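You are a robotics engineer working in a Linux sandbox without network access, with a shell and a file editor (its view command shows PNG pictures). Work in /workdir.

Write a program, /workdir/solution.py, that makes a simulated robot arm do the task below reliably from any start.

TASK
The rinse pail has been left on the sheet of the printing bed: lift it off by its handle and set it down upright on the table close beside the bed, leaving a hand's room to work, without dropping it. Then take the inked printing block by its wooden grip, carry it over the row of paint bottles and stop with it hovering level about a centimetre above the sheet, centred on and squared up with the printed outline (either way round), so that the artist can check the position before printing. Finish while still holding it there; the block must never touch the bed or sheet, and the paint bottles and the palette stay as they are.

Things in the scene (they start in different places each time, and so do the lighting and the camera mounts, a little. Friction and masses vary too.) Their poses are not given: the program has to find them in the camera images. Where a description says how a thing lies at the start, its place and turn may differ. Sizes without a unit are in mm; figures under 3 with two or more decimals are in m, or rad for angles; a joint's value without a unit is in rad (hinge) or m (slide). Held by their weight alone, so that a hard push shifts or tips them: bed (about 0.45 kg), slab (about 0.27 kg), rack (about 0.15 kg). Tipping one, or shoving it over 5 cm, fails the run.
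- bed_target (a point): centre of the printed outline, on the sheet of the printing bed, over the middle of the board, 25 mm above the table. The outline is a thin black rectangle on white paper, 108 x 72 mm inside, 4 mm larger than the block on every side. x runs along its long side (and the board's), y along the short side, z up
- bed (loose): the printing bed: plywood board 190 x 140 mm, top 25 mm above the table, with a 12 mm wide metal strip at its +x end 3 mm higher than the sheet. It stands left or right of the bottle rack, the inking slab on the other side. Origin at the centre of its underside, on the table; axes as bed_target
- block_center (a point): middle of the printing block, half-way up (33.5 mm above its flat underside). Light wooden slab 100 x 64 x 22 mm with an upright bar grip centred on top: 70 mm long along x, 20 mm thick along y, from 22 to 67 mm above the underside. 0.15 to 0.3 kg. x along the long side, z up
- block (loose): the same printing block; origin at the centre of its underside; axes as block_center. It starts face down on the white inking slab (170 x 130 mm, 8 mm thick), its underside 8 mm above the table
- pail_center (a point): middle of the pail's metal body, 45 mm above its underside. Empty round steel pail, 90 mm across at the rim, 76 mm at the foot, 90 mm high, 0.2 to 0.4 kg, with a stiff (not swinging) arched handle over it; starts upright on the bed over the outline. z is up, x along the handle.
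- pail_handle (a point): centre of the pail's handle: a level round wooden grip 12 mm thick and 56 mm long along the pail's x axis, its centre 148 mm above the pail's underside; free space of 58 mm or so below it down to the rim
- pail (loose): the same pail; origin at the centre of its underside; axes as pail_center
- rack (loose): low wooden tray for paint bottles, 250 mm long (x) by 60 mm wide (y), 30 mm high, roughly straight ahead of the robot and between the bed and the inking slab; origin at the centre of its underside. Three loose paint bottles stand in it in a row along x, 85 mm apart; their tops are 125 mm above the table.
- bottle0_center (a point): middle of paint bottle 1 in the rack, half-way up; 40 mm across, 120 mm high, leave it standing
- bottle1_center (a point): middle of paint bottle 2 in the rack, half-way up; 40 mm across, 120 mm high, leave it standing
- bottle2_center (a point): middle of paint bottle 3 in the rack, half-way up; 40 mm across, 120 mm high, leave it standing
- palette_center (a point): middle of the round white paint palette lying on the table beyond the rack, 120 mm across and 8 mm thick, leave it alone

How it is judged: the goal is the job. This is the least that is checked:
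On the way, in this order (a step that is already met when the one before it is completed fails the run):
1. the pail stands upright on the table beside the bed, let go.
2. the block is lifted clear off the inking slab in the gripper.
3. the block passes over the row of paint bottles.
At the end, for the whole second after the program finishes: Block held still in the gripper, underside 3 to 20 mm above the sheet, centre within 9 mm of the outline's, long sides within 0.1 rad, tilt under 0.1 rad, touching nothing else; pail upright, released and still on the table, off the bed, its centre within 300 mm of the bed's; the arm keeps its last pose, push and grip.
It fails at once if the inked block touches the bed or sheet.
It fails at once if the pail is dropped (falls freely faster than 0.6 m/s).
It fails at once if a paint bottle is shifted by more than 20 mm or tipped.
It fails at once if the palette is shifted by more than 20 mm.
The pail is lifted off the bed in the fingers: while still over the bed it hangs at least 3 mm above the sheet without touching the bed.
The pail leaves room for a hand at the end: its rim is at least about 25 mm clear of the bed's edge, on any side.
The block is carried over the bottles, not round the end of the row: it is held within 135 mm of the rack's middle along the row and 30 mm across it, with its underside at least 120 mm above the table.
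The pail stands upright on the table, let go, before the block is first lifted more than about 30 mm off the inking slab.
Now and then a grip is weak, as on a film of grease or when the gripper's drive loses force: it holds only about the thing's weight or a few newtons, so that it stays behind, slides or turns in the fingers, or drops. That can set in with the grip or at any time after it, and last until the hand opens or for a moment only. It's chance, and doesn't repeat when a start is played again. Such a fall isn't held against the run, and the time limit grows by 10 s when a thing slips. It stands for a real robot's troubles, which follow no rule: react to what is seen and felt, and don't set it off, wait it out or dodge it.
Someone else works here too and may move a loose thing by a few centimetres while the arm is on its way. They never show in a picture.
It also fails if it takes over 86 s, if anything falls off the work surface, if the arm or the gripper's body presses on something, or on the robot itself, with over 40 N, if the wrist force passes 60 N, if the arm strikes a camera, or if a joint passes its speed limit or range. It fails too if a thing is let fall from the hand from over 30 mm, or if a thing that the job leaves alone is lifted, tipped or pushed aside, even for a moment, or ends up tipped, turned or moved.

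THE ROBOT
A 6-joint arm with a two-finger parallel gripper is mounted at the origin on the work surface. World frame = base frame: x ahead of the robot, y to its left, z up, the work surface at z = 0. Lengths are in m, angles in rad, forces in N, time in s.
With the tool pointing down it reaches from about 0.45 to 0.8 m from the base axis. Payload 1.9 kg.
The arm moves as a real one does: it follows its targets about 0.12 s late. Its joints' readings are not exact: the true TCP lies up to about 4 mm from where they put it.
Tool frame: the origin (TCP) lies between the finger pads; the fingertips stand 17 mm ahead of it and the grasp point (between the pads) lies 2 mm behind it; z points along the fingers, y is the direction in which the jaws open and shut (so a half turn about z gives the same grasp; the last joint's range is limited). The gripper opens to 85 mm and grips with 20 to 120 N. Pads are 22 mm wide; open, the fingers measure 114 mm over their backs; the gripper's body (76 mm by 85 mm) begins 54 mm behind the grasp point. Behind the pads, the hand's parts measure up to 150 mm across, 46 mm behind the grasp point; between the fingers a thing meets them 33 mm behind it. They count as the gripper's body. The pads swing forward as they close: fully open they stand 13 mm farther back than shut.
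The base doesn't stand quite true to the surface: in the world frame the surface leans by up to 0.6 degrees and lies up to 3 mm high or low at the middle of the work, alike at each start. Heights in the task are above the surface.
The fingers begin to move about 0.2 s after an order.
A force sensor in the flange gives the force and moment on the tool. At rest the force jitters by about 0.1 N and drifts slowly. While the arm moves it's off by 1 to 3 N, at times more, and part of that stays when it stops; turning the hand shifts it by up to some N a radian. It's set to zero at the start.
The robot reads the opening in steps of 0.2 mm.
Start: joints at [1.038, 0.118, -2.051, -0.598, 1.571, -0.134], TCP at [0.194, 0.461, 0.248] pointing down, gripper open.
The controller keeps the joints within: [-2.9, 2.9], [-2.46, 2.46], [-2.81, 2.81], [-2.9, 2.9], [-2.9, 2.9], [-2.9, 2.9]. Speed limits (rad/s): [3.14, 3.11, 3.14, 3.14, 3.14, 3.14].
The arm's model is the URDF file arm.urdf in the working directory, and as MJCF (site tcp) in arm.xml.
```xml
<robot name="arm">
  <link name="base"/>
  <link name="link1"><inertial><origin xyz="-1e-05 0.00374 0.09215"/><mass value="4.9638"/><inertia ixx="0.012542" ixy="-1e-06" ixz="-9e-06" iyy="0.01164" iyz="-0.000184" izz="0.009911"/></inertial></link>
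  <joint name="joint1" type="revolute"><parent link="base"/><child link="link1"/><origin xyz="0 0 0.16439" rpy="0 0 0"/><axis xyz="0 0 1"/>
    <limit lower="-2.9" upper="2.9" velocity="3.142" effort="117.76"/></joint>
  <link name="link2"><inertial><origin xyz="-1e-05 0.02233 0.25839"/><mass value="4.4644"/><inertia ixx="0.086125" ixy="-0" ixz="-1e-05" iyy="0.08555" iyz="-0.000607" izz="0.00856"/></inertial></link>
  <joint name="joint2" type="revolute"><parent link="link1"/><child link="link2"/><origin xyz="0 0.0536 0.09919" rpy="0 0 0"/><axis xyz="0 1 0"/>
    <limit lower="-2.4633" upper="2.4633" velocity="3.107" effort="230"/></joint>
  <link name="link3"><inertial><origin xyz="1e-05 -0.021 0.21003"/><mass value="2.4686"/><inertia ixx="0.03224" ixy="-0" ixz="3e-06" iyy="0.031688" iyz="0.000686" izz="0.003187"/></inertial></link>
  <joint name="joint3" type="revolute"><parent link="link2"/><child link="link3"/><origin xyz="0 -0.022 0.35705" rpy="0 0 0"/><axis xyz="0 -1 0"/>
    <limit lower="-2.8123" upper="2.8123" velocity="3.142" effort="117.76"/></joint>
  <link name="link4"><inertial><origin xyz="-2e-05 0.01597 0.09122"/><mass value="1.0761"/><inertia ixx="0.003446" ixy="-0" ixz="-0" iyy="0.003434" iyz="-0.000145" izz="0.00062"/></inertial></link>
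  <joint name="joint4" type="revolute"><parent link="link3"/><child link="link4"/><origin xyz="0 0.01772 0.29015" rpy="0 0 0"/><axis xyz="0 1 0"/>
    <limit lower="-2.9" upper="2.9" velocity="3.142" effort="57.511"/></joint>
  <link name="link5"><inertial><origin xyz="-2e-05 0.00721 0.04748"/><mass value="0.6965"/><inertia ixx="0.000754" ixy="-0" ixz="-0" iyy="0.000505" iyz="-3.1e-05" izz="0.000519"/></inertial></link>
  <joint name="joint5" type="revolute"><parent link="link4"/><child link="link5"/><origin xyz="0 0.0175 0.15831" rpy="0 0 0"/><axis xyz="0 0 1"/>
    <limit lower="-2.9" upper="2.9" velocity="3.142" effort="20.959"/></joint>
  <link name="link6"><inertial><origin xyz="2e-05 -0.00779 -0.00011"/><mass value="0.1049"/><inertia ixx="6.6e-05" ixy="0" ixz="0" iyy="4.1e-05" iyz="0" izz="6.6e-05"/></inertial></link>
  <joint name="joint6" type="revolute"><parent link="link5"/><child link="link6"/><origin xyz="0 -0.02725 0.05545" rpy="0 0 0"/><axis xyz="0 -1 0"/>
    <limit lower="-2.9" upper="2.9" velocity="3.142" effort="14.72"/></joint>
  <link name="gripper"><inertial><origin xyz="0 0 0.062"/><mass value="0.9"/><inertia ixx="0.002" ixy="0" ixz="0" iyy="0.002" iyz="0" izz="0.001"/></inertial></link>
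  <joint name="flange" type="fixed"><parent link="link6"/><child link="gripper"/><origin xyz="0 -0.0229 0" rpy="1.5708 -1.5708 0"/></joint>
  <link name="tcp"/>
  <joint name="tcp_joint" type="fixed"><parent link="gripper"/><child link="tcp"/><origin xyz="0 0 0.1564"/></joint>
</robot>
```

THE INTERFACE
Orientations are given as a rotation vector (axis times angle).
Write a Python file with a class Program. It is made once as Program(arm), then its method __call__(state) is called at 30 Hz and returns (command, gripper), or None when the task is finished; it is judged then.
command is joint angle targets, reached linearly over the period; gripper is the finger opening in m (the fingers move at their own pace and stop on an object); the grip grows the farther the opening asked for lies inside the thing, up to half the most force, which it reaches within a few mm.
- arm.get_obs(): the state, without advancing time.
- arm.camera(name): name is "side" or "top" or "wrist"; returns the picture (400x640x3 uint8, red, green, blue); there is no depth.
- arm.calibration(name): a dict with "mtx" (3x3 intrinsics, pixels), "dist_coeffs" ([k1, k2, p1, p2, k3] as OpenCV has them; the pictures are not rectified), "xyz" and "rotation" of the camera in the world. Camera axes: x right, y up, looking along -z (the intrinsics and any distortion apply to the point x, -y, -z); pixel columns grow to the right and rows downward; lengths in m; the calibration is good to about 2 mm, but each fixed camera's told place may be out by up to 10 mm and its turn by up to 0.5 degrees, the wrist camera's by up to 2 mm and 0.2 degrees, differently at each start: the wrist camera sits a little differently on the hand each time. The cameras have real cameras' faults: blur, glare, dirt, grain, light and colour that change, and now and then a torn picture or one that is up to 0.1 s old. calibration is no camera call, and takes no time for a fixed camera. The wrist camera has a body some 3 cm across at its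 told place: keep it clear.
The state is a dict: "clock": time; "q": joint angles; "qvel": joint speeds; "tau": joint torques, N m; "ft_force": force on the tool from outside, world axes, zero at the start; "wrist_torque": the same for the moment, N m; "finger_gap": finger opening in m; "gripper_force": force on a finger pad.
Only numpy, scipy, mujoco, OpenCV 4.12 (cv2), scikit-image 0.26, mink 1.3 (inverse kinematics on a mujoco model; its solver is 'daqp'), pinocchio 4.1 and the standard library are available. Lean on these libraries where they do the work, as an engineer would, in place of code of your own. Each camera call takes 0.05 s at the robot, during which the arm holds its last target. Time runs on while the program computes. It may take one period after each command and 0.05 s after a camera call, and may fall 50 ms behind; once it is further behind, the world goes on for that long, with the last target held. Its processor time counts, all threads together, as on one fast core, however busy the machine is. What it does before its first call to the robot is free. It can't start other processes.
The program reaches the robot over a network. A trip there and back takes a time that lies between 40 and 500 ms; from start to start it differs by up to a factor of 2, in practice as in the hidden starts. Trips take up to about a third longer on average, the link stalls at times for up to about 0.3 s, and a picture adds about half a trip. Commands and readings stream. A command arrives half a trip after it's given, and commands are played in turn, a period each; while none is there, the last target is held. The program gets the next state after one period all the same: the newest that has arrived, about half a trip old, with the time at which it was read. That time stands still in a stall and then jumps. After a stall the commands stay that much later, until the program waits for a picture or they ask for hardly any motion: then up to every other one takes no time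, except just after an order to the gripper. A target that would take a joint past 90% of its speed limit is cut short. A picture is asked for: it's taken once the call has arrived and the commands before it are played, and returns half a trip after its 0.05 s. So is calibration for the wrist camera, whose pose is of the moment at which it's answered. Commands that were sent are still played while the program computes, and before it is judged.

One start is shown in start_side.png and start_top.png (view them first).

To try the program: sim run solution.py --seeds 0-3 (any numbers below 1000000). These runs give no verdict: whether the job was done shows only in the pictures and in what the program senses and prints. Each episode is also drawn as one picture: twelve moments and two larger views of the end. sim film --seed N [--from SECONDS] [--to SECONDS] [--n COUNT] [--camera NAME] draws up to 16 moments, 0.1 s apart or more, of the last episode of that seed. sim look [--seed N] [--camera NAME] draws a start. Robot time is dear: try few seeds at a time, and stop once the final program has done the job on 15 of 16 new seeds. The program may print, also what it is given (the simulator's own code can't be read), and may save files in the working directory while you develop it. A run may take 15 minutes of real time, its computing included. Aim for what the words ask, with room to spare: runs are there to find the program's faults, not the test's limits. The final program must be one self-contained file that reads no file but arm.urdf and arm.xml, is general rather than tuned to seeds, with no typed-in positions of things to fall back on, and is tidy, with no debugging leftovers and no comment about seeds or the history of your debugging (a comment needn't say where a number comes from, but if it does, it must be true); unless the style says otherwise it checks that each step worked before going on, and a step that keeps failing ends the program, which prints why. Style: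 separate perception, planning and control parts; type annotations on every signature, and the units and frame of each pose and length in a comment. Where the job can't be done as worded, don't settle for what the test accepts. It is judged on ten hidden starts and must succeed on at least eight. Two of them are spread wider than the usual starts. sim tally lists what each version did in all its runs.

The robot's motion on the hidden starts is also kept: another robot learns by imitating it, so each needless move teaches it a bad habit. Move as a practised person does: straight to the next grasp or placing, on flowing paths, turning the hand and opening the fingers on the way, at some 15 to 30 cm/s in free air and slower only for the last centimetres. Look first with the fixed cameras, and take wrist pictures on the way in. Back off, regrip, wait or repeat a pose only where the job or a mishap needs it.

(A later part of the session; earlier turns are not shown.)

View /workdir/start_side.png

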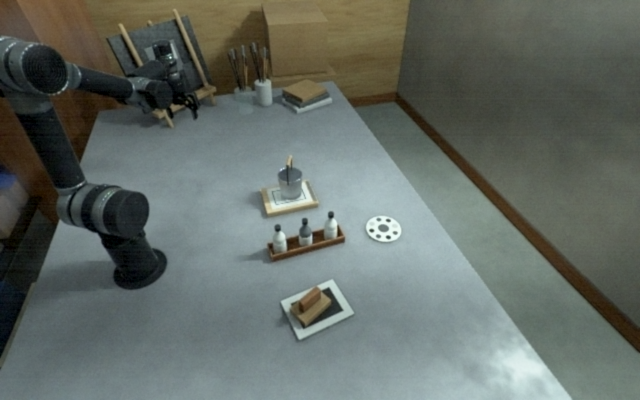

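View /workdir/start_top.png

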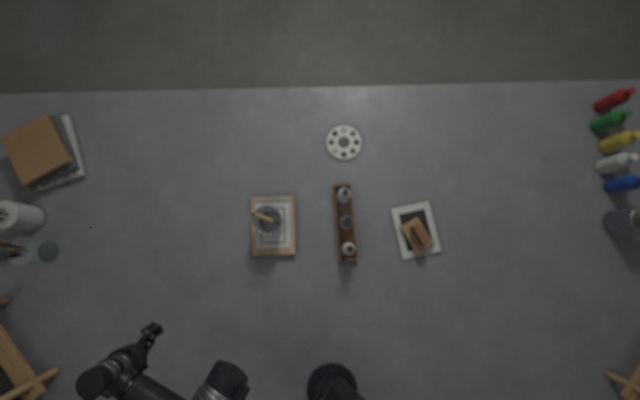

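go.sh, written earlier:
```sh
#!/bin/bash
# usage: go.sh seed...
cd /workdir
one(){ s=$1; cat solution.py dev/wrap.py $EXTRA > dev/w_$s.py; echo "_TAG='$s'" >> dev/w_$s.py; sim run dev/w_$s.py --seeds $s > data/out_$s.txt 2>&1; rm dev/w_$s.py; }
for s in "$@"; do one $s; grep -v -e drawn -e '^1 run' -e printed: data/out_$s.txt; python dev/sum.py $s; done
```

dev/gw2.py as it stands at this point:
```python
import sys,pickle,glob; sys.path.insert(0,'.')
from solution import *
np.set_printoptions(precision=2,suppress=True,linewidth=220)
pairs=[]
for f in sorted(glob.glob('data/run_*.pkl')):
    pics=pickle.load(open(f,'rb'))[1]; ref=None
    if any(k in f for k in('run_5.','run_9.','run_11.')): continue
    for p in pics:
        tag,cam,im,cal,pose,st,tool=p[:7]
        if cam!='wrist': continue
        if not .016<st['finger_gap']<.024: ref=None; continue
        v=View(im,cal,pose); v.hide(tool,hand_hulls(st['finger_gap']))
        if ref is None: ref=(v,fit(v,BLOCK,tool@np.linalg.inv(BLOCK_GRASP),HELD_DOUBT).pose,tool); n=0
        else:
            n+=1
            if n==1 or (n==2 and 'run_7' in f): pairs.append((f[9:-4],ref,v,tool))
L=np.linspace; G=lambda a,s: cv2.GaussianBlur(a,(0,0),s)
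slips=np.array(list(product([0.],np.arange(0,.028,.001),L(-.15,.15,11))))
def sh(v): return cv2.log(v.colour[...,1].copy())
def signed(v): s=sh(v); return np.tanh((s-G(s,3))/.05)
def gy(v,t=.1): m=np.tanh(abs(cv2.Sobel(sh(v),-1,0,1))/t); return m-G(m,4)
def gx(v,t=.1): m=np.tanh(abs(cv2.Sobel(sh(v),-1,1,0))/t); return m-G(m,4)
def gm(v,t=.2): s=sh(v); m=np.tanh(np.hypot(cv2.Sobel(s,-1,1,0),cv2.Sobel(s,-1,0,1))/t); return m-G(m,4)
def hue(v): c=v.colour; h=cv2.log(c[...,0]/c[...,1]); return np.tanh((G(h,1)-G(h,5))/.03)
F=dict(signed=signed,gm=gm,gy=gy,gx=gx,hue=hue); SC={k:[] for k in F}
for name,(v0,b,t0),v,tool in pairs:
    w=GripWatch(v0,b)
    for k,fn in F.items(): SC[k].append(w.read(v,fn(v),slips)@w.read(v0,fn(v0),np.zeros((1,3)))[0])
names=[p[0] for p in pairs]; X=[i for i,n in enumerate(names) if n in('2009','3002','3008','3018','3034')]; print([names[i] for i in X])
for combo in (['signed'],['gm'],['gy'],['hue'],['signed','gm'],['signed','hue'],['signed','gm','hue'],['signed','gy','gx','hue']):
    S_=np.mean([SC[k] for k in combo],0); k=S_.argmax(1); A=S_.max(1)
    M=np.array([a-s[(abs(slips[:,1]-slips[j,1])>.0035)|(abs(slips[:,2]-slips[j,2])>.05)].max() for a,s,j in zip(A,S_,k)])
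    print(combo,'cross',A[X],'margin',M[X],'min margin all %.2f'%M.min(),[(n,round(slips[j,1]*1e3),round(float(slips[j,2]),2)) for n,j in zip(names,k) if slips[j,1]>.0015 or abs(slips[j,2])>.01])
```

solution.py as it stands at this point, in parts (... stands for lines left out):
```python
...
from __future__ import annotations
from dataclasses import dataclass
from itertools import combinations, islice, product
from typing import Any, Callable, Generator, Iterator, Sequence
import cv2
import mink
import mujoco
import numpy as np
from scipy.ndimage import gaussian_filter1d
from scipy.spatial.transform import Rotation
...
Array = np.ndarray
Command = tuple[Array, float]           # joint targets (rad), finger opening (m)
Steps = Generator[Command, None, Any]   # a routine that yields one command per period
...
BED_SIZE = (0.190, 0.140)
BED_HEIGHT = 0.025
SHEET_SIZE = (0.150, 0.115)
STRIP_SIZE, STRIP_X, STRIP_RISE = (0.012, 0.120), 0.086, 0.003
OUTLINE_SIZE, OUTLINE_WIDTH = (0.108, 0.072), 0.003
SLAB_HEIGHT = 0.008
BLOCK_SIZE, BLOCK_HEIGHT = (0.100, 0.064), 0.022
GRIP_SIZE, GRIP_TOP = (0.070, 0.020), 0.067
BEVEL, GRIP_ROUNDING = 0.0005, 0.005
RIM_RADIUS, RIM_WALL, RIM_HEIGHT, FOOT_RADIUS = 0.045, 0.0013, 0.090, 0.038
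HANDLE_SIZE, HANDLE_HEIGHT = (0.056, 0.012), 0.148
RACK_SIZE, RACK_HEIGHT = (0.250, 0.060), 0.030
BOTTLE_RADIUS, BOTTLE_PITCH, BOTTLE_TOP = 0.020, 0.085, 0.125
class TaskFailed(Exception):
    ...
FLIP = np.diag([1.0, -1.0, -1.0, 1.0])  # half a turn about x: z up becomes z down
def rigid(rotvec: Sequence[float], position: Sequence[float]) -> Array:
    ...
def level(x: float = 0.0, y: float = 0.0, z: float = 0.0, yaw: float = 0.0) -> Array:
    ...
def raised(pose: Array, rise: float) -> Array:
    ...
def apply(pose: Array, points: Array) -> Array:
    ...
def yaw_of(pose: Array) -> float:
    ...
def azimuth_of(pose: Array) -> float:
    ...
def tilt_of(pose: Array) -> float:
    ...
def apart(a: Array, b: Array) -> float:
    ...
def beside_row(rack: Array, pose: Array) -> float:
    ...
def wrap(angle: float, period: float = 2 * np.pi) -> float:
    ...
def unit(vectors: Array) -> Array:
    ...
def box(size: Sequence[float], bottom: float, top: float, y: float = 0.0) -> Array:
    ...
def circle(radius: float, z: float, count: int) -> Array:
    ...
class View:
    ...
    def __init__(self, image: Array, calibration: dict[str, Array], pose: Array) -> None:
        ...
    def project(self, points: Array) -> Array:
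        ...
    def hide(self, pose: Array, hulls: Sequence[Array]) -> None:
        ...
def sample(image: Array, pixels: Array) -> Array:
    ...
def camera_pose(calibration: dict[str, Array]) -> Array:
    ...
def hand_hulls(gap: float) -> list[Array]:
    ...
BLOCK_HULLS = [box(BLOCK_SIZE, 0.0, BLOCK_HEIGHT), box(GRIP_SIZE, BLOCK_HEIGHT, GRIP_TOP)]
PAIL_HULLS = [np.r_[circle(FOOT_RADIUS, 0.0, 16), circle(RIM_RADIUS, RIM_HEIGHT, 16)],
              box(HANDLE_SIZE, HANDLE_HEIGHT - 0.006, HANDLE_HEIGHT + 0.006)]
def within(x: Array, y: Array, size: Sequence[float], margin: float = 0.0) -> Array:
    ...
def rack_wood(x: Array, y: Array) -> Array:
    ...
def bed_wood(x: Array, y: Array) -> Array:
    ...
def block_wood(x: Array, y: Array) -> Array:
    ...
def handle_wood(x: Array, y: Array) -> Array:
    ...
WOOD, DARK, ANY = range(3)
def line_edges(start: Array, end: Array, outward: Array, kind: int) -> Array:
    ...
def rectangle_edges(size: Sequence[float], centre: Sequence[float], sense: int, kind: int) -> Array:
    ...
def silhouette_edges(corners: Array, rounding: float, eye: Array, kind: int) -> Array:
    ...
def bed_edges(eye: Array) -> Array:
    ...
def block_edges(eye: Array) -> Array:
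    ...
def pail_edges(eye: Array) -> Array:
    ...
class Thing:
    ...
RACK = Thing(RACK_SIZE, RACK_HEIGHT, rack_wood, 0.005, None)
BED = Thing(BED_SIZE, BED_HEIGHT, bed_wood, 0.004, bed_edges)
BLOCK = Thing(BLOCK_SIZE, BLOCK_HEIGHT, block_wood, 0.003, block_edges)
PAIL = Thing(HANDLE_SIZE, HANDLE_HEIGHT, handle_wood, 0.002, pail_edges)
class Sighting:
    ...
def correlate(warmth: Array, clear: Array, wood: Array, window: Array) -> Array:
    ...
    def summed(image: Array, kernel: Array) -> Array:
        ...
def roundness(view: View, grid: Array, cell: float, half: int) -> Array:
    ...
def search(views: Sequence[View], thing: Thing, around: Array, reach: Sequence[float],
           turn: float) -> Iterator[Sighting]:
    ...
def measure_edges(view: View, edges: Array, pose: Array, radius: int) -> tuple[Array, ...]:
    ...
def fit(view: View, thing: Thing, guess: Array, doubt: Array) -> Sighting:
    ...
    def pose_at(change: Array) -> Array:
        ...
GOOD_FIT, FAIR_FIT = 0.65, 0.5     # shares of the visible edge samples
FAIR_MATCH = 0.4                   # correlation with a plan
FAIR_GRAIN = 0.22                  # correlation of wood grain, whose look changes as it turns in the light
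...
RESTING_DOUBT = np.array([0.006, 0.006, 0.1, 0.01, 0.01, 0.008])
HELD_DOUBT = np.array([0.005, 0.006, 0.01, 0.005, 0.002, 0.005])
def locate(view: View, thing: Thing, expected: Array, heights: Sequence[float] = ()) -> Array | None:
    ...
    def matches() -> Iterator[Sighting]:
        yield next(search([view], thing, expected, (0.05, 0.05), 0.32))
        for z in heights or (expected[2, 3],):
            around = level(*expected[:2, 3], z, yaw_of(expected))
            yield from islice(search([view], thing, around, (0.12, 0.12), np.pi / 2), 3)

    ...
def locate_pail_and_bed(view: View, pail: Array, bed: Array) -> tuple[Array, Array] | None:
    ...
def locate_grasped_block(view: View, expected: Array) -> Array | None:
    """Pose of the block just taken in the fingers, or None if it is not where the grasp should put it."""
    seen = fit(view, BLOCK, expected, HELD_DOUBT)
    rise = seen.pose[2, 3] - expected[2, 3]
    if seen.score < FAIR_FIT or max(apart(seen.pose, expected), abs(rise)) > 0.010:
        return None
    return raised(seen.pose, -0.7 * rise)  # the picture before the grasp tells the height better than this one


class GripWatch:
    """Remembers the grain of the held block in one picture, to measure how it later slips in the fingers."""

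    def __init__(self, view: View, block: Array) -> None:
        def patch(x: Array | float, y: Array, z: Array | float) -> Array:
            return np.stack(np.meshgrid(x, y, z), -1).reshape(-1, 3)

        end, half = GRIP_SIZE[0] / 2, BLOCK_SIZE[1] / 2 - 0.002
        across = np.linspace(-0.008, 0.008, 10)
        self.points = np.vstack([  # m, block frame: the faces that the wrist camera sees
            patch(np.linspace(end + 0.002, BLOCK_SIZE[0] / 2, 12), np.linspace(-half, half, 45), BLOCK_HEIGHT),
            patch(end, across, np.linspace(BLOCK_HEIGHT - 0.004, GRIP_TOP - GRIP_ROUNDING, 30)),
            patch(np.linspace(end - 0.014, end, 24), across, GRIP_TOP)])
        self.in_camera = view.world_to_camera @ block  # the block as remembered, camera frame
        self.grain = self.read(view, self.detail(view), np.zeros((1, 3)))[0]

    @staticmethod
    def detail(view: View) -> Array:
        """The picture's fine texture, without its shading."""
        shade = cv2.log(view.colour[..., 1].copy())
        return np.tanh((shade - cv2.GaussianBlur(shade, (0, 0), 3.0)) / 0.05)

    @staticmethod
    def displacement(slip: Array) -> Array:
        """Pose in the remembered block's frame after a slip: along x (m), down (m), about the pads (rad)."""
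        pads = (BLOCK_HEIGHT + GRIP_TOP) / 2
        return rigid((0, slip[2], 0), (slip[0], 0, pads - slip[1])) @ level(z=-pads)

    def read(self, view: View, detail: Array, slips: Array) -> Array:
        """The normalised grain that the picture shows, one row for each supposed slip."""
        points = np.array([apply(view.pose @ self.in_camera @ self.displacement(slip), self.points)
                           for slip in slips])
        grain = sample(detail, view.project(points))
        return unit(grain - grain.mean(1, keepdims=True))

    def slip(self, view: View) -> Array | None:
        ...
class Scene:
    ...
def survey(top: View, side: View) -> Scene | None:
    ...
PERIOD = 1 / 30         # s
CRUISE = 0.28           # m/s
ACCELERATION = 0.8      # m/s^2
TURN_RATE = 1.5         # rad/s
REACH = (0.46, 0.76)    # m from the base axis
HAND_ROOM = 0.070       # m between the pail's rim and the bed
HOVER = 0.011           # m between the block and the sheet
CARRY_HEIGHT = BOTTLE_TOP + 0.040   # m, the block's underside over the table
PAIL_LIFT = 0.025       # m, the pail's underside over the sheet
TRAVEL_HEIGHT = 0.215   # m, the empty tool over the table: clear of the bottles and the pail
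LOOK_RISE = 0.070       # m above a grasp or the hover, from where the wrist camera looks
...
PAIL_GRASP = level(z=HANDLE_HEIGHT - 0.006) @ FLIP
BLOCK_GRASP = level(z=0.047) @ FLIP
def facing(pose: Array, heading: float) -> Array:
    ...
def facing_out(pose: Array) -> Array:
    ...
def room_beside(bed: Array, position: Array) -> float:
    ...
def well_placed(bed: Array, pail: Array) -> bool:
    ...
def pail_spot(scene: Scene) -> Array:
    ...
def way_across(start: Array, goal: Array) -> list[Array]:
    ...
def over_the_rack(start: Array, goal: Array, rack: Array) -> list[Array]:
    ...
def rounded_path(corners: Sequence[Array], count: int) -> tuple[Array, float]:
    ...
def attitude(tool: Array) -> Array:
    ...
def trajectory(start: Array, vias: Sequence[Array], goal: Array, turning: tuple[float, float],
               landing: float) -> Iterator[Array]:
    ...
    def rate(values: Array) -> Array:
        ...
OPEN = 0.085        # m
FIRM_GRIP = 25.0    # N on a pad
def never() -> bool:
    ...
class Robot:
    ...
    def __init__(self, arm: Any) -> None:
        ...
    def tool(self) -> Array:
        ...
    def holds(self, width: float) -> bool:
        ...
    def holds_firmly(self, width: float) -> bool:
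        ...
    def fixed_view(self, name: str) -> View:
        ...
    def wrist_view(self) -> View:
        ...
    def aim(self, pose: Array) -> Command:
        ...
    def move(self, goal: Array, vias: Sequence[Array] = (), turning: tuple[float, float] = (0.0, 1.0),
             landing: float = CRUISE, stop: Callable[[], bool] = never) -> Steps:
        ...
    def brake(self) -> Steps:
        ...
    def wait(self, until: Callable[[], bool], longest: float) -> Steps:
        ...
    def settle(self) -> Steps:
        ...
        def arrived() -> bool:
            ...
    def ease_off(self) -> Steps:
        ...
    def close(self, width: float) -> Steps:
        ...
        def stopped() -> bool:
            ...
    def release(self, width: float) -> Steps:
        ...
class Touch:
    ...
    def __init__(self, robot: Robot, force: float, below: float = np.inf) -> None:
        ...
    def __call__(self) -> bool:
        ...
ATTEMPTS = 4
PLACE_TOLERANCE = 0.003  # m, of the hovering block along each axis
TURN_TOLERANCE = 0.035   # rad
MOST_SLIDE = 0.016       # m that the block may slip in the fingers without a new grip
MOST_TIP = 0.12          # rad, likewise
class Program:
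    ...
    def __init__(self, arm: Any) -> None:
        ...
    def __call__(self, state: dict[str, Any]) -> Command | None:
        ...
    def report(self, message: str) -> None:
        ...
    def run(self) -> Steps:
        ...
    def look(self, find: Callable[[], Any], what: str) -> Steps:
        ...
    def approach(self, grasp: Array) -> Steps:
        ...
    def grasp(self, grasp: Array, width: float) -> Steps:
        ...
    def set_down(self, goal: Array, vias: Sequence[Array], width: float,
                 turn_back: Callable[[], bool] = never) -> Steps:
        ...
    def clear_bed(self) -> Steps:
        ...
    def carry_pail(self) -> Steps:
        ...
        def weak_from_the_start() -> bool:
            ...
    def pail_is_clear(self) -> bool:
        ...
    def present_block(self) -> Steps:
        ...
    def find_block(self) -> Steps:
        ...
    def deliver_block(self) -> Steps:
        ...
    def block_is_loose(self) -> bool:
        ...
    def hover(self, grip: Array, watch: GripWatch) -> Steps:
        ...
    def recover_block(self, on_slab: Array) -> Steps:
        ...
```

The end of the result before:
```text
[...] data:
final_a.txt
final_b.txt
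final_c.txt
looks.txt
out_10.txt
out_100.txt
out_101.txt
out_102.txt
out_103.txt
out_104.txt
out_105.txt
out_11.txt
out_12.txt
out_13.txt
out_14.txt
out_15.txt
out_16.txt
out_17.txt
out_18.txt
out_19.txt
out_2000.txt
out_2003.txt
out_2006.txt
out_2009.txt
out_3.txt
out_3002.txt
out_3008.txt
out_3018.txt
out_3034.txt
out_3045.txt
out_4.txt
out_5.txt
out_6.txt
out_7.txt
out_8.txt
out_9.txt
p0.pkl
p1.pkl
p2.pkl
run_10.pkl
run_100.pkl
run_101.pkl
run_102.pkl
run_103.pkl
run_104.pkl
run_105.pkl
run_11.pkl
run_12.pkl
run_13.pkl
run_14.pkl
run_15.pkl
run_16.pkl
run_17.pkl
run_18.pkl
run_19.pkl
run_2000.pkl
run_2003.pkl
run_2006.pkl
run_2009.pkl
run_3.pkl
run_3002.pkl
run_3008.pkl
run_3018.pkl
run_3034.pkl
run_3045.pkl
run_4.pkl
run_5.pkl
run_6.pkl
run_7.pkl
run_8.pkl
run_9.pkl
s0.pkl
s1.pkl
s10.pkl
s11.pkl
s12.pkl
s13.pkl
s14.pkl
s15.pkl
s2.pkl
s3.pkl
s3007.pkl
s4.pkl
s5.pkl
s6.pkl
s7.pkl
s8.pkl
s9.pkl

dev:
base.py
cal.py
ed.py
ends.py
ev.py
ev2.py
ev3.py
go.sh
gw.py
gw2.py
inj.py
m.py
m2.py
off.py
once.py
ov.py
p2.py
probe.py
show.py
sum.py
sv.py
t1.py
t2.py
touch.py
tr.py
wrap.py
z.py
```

```bash
cd /workdir && cp solution.py dev/base.py && python - <<'E'
exec(open('dev/ed.py').read())
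between('''        """The picture's fine texture, without its shading."""''','''    @staticmethod
    def displacement''','''        """The picture's fine texture without its shading, in four channels that light affects differently."""
        def blurred(image: Array, sigma: float) -> Array:
            return cv2.GaussianBlur(image, (0, 0), sigma)  # sigma in px

        shade = cv2.log(view.colour[..., 1].copy())
        hue = cv2.log(view.colour[..., 0] / view.colour[..., 1])
        slopes = [np.tanh(abs(cv2.Sobel(shade, -1, dx, 1 - dx)) / 0.1) for dx in (0, 1)]
        return cv2.merge([np.tanh((shade - blurred(shade, 3)) / 0.05),
                          np.tanh((blurred(hue, 1) - blurred(hue, 5)) / 0.03),
                          *(slope - blurred(slope, 4) for slope in slopes)])

''')
rep('''        grain = sample(detail, view.project(points))
        return unit(grain - grain.mean(1, keepdims=True))''','''        grain = sample(detail, view.project(points)).transpose(0, 2, 1)  # slip, channel, point
        return unit(unit(grain - grain.mean(2, keepdims=True)).reshape(len(slips), -1))''')
rep("yield next(search([view], thing, expected, (0.05, 0.05), 0.32))","yield from islice(search([view], thing, expected, (0.05, 0.05), 0.32), 2)")
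save()
E
cat > dev/gw3.py <<'E'
import time
exec(open('dev/gw2.py').read().split("L=np.linspace")[0])
for name,(v0,b,t0),v,tool in pairs:
    t=time.process_time(); w=GripWatch(v0,b); t1=time.process_time(); s=w.slip(v); t2=time.process_time()
    d=w.detail(v); u=w.read(v,d,np.zeros((1,3)))[0]@w.grain
    print(name,'unmoved %.2f'%u, None if s is None else (s[:3,3]*1e3, round(tilt_of(s),3)), '%.0f %.0f ms'%((t1-t)*1e3,(t2-t1)*1e3))
E
python dev/gw3.py; sed -n 745,822p solution.py
```

```text
10 unmoved 0.80 (array([0., 0., 0.]), 0.0) 7 84 ms
100 unmoved 0.65 (array([0., 0., 0.]), 0.0) 30 210 ms
101 unmoved 0.54 (array([0., 0., 0.]), 0.0) 20 218 ms
102 unmoved 0.76 (array([0., 0., 0.]), 0.0) 30 210 ms
103 unmoved 0.72 (array([0., 0., 0.]), 0.0) 18 222 ms
104 unmoved 0.58 (array([0., 0., 0.]), 0.0) 30 209 ms
105 unmoved 0.68 (array([0., 0., 0.]), 0.0) 30 209 ms
12 unmoved 0.78 (array([0., 0., 0.]), 0.0) 18 221 ms
13 unmoved 0.83 (array([0., 0., 0.]), 0.0) 30 208 ms
14 unmoved 0.74 (array([0., 0., 0.]), 0.0) 18 209 ms
15 unmoved 0.85 (array([0., 0., 0.]), 0.0) 18 221 ms
16 unmoved 0.80 (array([0., 0., 0.]), 0.0) 30 210 ms
17 unmoved 0.55 (array([0., 0., 0.]), 0.0) 18 223 ms
19 unmoved 0.80 (array([0., 0., 0.]), 0.0) 30 223 ms
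2000 unmoved 0.27 (array([ 0.98,  0.  , -2.49]), 0.022) 30 208 ms
2003 unmoved 0.74 (array([0., 0., 0.]), 0.0) 18 210 ms
2006 unmoved 0.46 (array([0., 0., 0.]), 0.0) 30 208 ms
2009 unmoved 0.42 (array([0., 0., 0.]), 0.0) 30 208 ms
2009 unmoved 0.81 (array([0., 0., 0.]), 0.0) 19 207 ms
3 unmoved 0.82 (array([0., 0., 0.]), 0.0) 18 220 ms
3002 unmoved 0.33 (array([0., 0., 0.]), 0.0) 30 210 ms
3002 unmoved 0.66 (array([0., 0., 0.]), 0.0) 18 209 ms
3008 unmoved 0.47 (array([0., 0., 0.]), 0.0) 18 224 ms
3018 unmoved 0.53 (array([0., 0., 0.]), 0.0) 30 222 ms
3034 unmoved 0.42 (array([0., 0., 0.]), 0.0) 30 207 ms
3045 unmoved 0.88 (array([0., 0., 0.]), 0.0) 18 222 ms
4 unmoved 0.74 (array([0., 0., 0.]), 0.0) 30 209 ms
6 unmoved 0.58 (array([0., 0., 0.]), 0.0) 18 209 ms
7 unmoved 0.47 (array([ 0.,  0., -2.]), 0.0) 18 209 ms
7 unmoved 0.22 (array([-0.36,  0.  , -4.5 ]), 0.008) 30 210 ms
7 unmoved 0.63 (array([0., 0., 0.]), 0.0) 18 223 ms
7 unmoved 0.63 (array([0., 0., 0.]), 0.0) 18 223 ms
8 unmoved 0.75 (array([0., 0., 0.]), 0.0) 17 224 ms
        self.kinematics.update(self.joints)
        self.ik_task.set_target(mink.SE3.from_matrix(pose))
        for _ in range(2):
            step = mink.solve_ik(self.kinematics, [self.ik_task], 1.0, "daqp", 1e-6, limits=self.ik_limits)
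            self.kinematics.integrate_inplace(step, 1.0)
        self.advance = pose[:3, 3] - self.target[:3, 3]
        self.joints, self.target = self.kinematics.q.copy(), pose
        return self.joints, self.opening

    def move(self, goal: Array, vias: Sequence[Array] = (), turning: tuple[float, float] = (0.0, 1.0),
             landing: float = CRUISE, stop: Callable[[], bool] = never) -> Steps:
        """Follow a trajectory to a tool pose. Returns False if stop() ended it early."""
        for pose in trajectory(self.target, vias, goal, turning, landing):
            if stop():
                return False
            yield self.aim(pose)
        return True

    def brake(self) -> Steps:
        """Come smoothly to rest after a move that was ended early."""
        advance = self.advance
        for share in (0.8, 0.6, 0.4, 0.2):
            yield self.aim(level(*(share * advance)) @ self.target)

    def wait(self, until: Callable[[], bool], longest: float) -> Steps:
        """Hold the pose until a condition is met or longest (s) has passed. Returns whether it is met."""
        for _ in range(round(longest / PERIOD)):
            if until():
                return True
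            yield self.joints, self.opening
        return until()

    def settle(self) -> Steps:
        """Let the arm come within 0.003 m of its target and to rest."""
        def arrived() -> bool:
            return (np.linalg.norm((self.tool() - self.target)[:3, 3]) < 0.003
                    and abs(self.state["qvel"]).max() < 0.05)

        yield from self.wait(arrived, 1.5)

    def ease_off(self) -> Steps:
        """Take back the push of a move that ended on a contact."""
        start, rise = self.target, self.tool()[2, 3] - self.target[2, 3]
        for share in np.linspace(0, 1, 2 + int(abs(rise) / 0.006))[1:]:
            yield self.aim(raised(start, share * rise))

    def close(self, width: float) -> Steps:
        """Close the fingers. Returns whether they firmly hold something of this width (m)."""
        def stopped() -> bool:
            return self.state["gripper_force"] > FIRM_GRIP or self.state["finger_gap"] < width / 2

        self.opening = 0.0
        yield from self.wait(stopped, 1.5)
        yield from self.wait(never, 2 * PERIOD)
        return self.holds_firmly(width)

    def release(self, width: float) -> Steps:
        """Open the fingers until they are clear of something of this width (m)."""
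        self.opening = OPEN
        if not (yield from self.wait(lambda: self.state["finger_gap"] > width + 0.008, 3.0)):
            raise TaskFailed("the fingers do not open")


class Touch:
    """Tells when the tool is pushed upward, compared with the force felt since it was made."""

    def __init__(self, robot: Robot, force: float, below: float = np.inf) -> None:
        self.robot = robot
        self.force = force  # N
        self.below = below  # m: the commanded tool height under which a contact counts
        self.history: list[float] = []

    def __call__(self) -> bool:
        self.history.append(self.robot.state["ft_force"][2])
        pushed = min(self.history[-2:]) - np.median(self.history) > self.force
        return bool(pushed and self.robot.target[2, 3] < self.below)
```

```bash
cd /workdir && cat > dev/gw4.py <<'E'
exec(open('dev/gw2.py').read().split("L=np.linspace")[0])
import cProfile,pstats
def f():
    for name,(v0,b,t0),v,tool in pairs[:10]: GripWatch(v0,b).slip(v)
cProfile.run('f()','/tmp/p'); pstats.Stats('/tmp/p').sort_stats('tottime').print_stats(8)
E
python dev/gw4.py | tail -16
```

```text
         72554 function calls in 0.653 seconds

   Ordered by: internal time
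   List reduced from 83 to 8 due to restriction <8>

   ncalls  tottime  percall  cumtime  percall filename:lineno(function)
      260    0.160    0.001    0.160    0.001 {method 'reduce' of 'numpy.ufunc' objects}
       60    0.093    0.002    0.194    0.003 /workdir/solution.py:144(project)
      100    0.091    0.001    0.091    0.001 {GaussianBlur}
     3970    0.087    0.000    0.087    0.000 /workdir/solution.py:72(apply)
       60    0.033    0.001    0.521    0.009 /workdir/solution.py:511(read)
       60    0.029    0.000    0.029    0.000 {remap}
     7820    0.028    0.000    0.028    0.000 {Rodrigues}
      120    0.020    0.000    0.086    0.001 /workdir/solution.py:107(unit)
```

```bash
cd /workdir && sed -i 's/\.transpose(0, 2, 1)  # slip, channel, point/.transpose(0, 2, 1).copy()  # slip, channel, point/' solution.py && python dev/gw4.py | grep seconds; awk 'length>120' solution.py; sim run solution.py --seeds 3002; sim run solution.py --seeds 3007
```

```text
         72614 function calls in 0.529 seconds
seed 3002: ran (19.88 s, 0.77 s of it while the program computed)
  peaks (forces smoothed over 0.04 s; joint_speed as a share of its limit): {'wrist_N': 10.09, 'joint_speed': 0.4}
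  printed:
     11.8 s  the pail stands 74 mm from the bed
     18.5 s  the block hovers 11.1 mm above the sheet, 0.2 mm and 0.002 rad off the outline
seed 3002 drawn, picture: /workdir/pics/film_88_3002.png
1 run
seed 3007: ran (31.75 s, 2.31 s of it while the program computed)
  peaks (forces smoothed over 0.04 s; joint_speed as a share of its limit): {'wrist_N': 17.08, 'joint_speed': 0.35}
  printed:
      7.0 s  the pail slipped in the fingers
     15.2 s  the pail stands 74 mm from the bed
     30.4 s  giving up: cannot confirm the block's place over the outline
seed 3007 drawn, picture: /workdir/pics/film_89_3007.png
1 run
```

View /workdir/pics/film_89_3007.png

```bash
cd /workdir && cat dev/wrap.py dev/ov.py dev/sum.py; dev/go.sh 3007
```

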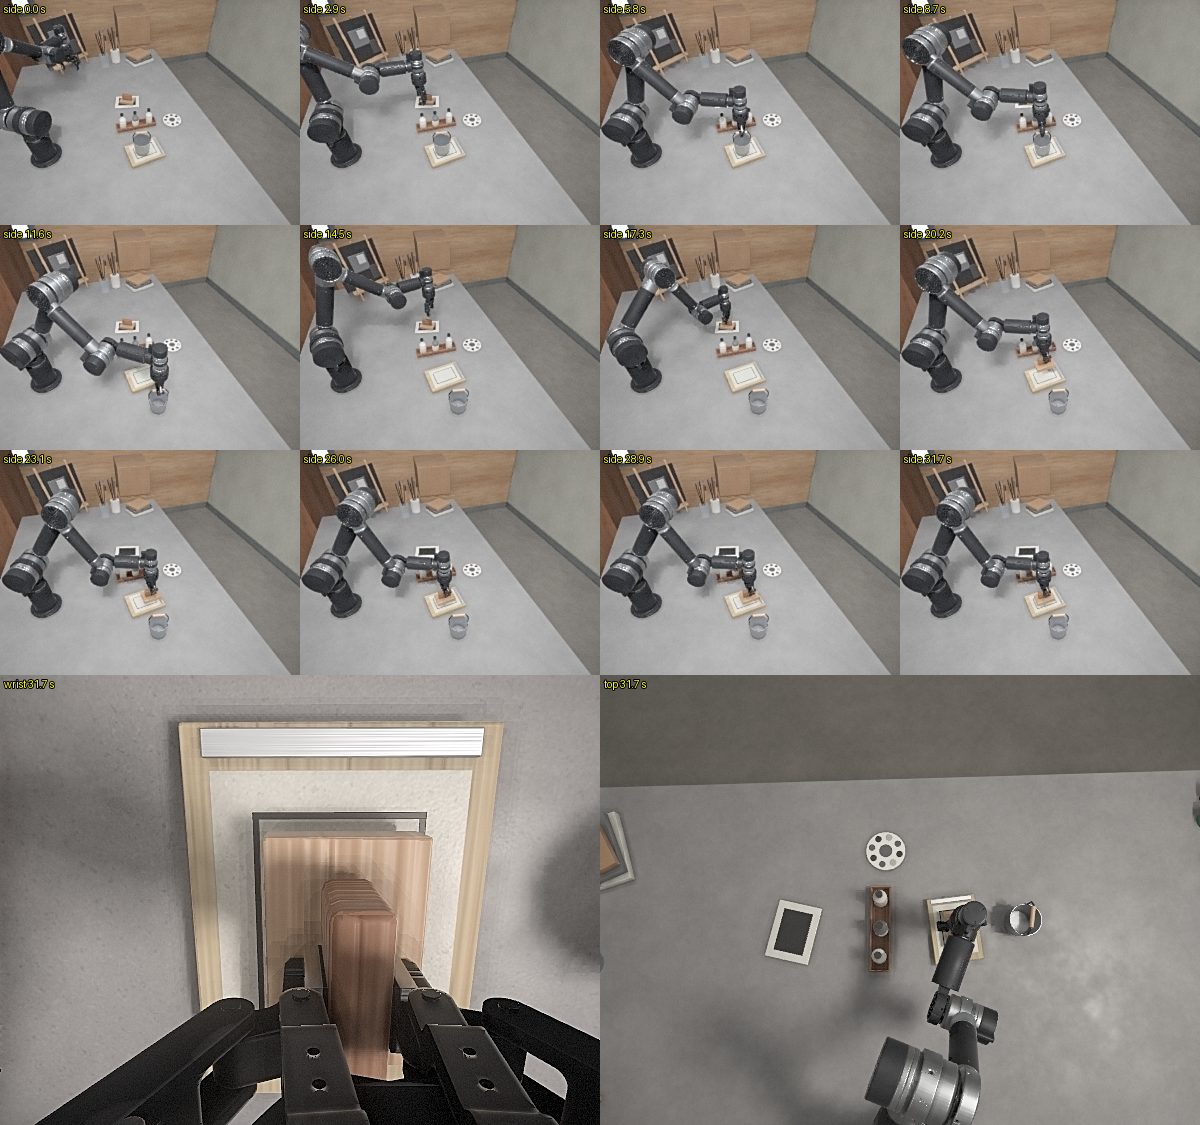

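```text

# ---- logging wrapper
import pickle as _pk, time as _t
_LOG=[];_PICS=[];_FITS=[]
_V=View
class View(_V):
    def __init__(s,im,cal,pose):
        super().__init__(im,cal,pose); st=_R[0].arm.get_obs(); name=[k for k,v in _R[0].calibrations.items() if v is cal][0]
        _PICS.append(('%d'%len(_PICS),name,im,cal,pose,st,_R[0].tool(),_R[0].target)); s.n=len(_PICS)-1
_R=[]
_fit=fit
def fit(v,th,g,d):
    r=_fit(v,th,g,d); _FITS.append((v.n,{id(BED):'bed',id(PAIL):'pail',id(BLOCK):'block'}[id(th)],r.score,r.pose)); return r
_P=Program
class Program(_P):
    def __init__(s,arm):
        super().__init__(arm); _R.append(s.robot); s.first=None
    def __call__(s,st):
        r=super().__call__(st)
        if s.first is None and hasattr(s,'scene'): s.first=dict(vars(s.scene))
        if r is None or len(_LOG)%150==149: _pk.dump((_LOG,_PICS,_FITS,s.first),open('/workdir/data/run_%s.pkl'%_TAG,'wb'))
        if r is not None: _LOG.append(('',st,r))
        return r
import sys,pickle; sys.path[:0]=['.','dev']
from off import *
T=[]
for a in sys.argv[1:]:
    sd,n=a.split(':'); log,pics,fits,first=pickle.load(open(f'data/run_{sd}.pkl','rb')); p=pics[int(n)]
    v=View(p[2],p[3],p[4]); v.hide(p[6],hand_hulls(p[5]['finger_gap'])) if p[1]=='wrist' else 0; o=big(p[2],v); best={}
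    for k,name,sc,P in fits:
        if k==int(n) and sc>best.get(name,(0,))[0]: best[name]=(sc,P)
    for name,(sc,P) in best.items():
        if name!='bed' or len(best)==1: draw(o,v,{'pail':PAIL,'bed':BED,'block':BLOCK}[name],P)
    cv2.putText(o,a,(350,90),0,1,(0,0,255),2); T.append(o[60:740,340:1000])
while len(T)%3: T.append(T[0]*0)
cv2.imwrite('pics/ov.png',np.vstack([np.hstack(T[i:i+3]) for i in range(0,len(T),3)]))
import sys,pickle; sys.path.insert(0,'.')
from solution import *
log,pics,fits,first=pickle.load(open('data/run_%s.pkl'%sys.argv[1],'rb'))
out=[]
for n,name,sc,T in fits:
    p=pics[n]; held=name=='block' and p[5]['finger_gap']<.03
    if held: D=np.linalg.inv(p[6]@np.linalg.inv(BLOCK_GRASP))@T; out.append('%d:held %.2f [%.1f %.1f %.1f p%.2f]'%(n,sc,*D[:3,3]*1e3,D[0,2]))
    else: out.append('%d:%s %.2f (%.0f %.0f z%.1f)'%(n,name,sc,*(T-first[name])[:2,3]*1e3,T[2,3]*1e3))
print('    FITS',' '.join(out[:24]))
weak=[s['clock'] for _,s,c in log if c[1]==0 and .005<s['finger_gap']<.0215 and s['gripper_force']<45]
if len(weak)>5: print('    weak force at',weak[:3],'..',weak[-3:],len(weak))
seed 3007: ran (27.97 s, 2.29 s of it while the program computed)
  peaks (forces smoothed over 0.04 s; joint_speed as a share of its limit): {'wrist_N': 11.62, 'joint_speed': 0.35}
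     11.3 s  the pail stands 73 mm from the bed
     26.6 s  giving up: cannot confirm the block's place over the outline
    FITS 2:pail 0.65 (-6 -4 z20.0) 2:bed 0.78 (-1 -2 z-6.4) 4:block 0.41 (-32 12 z-0.0) 4:block 0.75 (-8 -2 z0.4) 5:held 0.81 [0.8 -1.6 1.0 p-0.00] 6:bed 0.79 (-1 -2 z-5.4) 7:bed 0.60 (-48 -7 z-5.2) 7:bed 0.61 (-18 -3 z-5.0) 7:bed 0.58 (-56 -7 z-5.2) 7:bed 0.61 (-18 -3 z-5.0) 7:bed 0.63 (38 2 z-5.0) 8:bed 0.53 (-10 -3 z-4.9) 8:bed 0.47 (16 -0 z-4.8) 8:bed 0.59 (-18 -4 z-5.0) 8:bed 0.41 (-40 -6 z-5.3) 8:bed 0.43 (6 -1 z-4.8) 9:bed 0.88 (-1 -2 z-5.0) 10:bed 0.60 (-49 -6 z-5.4) 10:bed 0.59 (-18 -3 z-5.3) 10:bed 0.59 (-57 -7 z-5.5) 10:bed 0.59 (-18 -3 z-5.3) 10:bed 0.65 (40 3 z-5.4) 11:bed 0.73 (-1 -2 z-4.9) 12:bed 0.60 (-49 -7 z-5.1)
```

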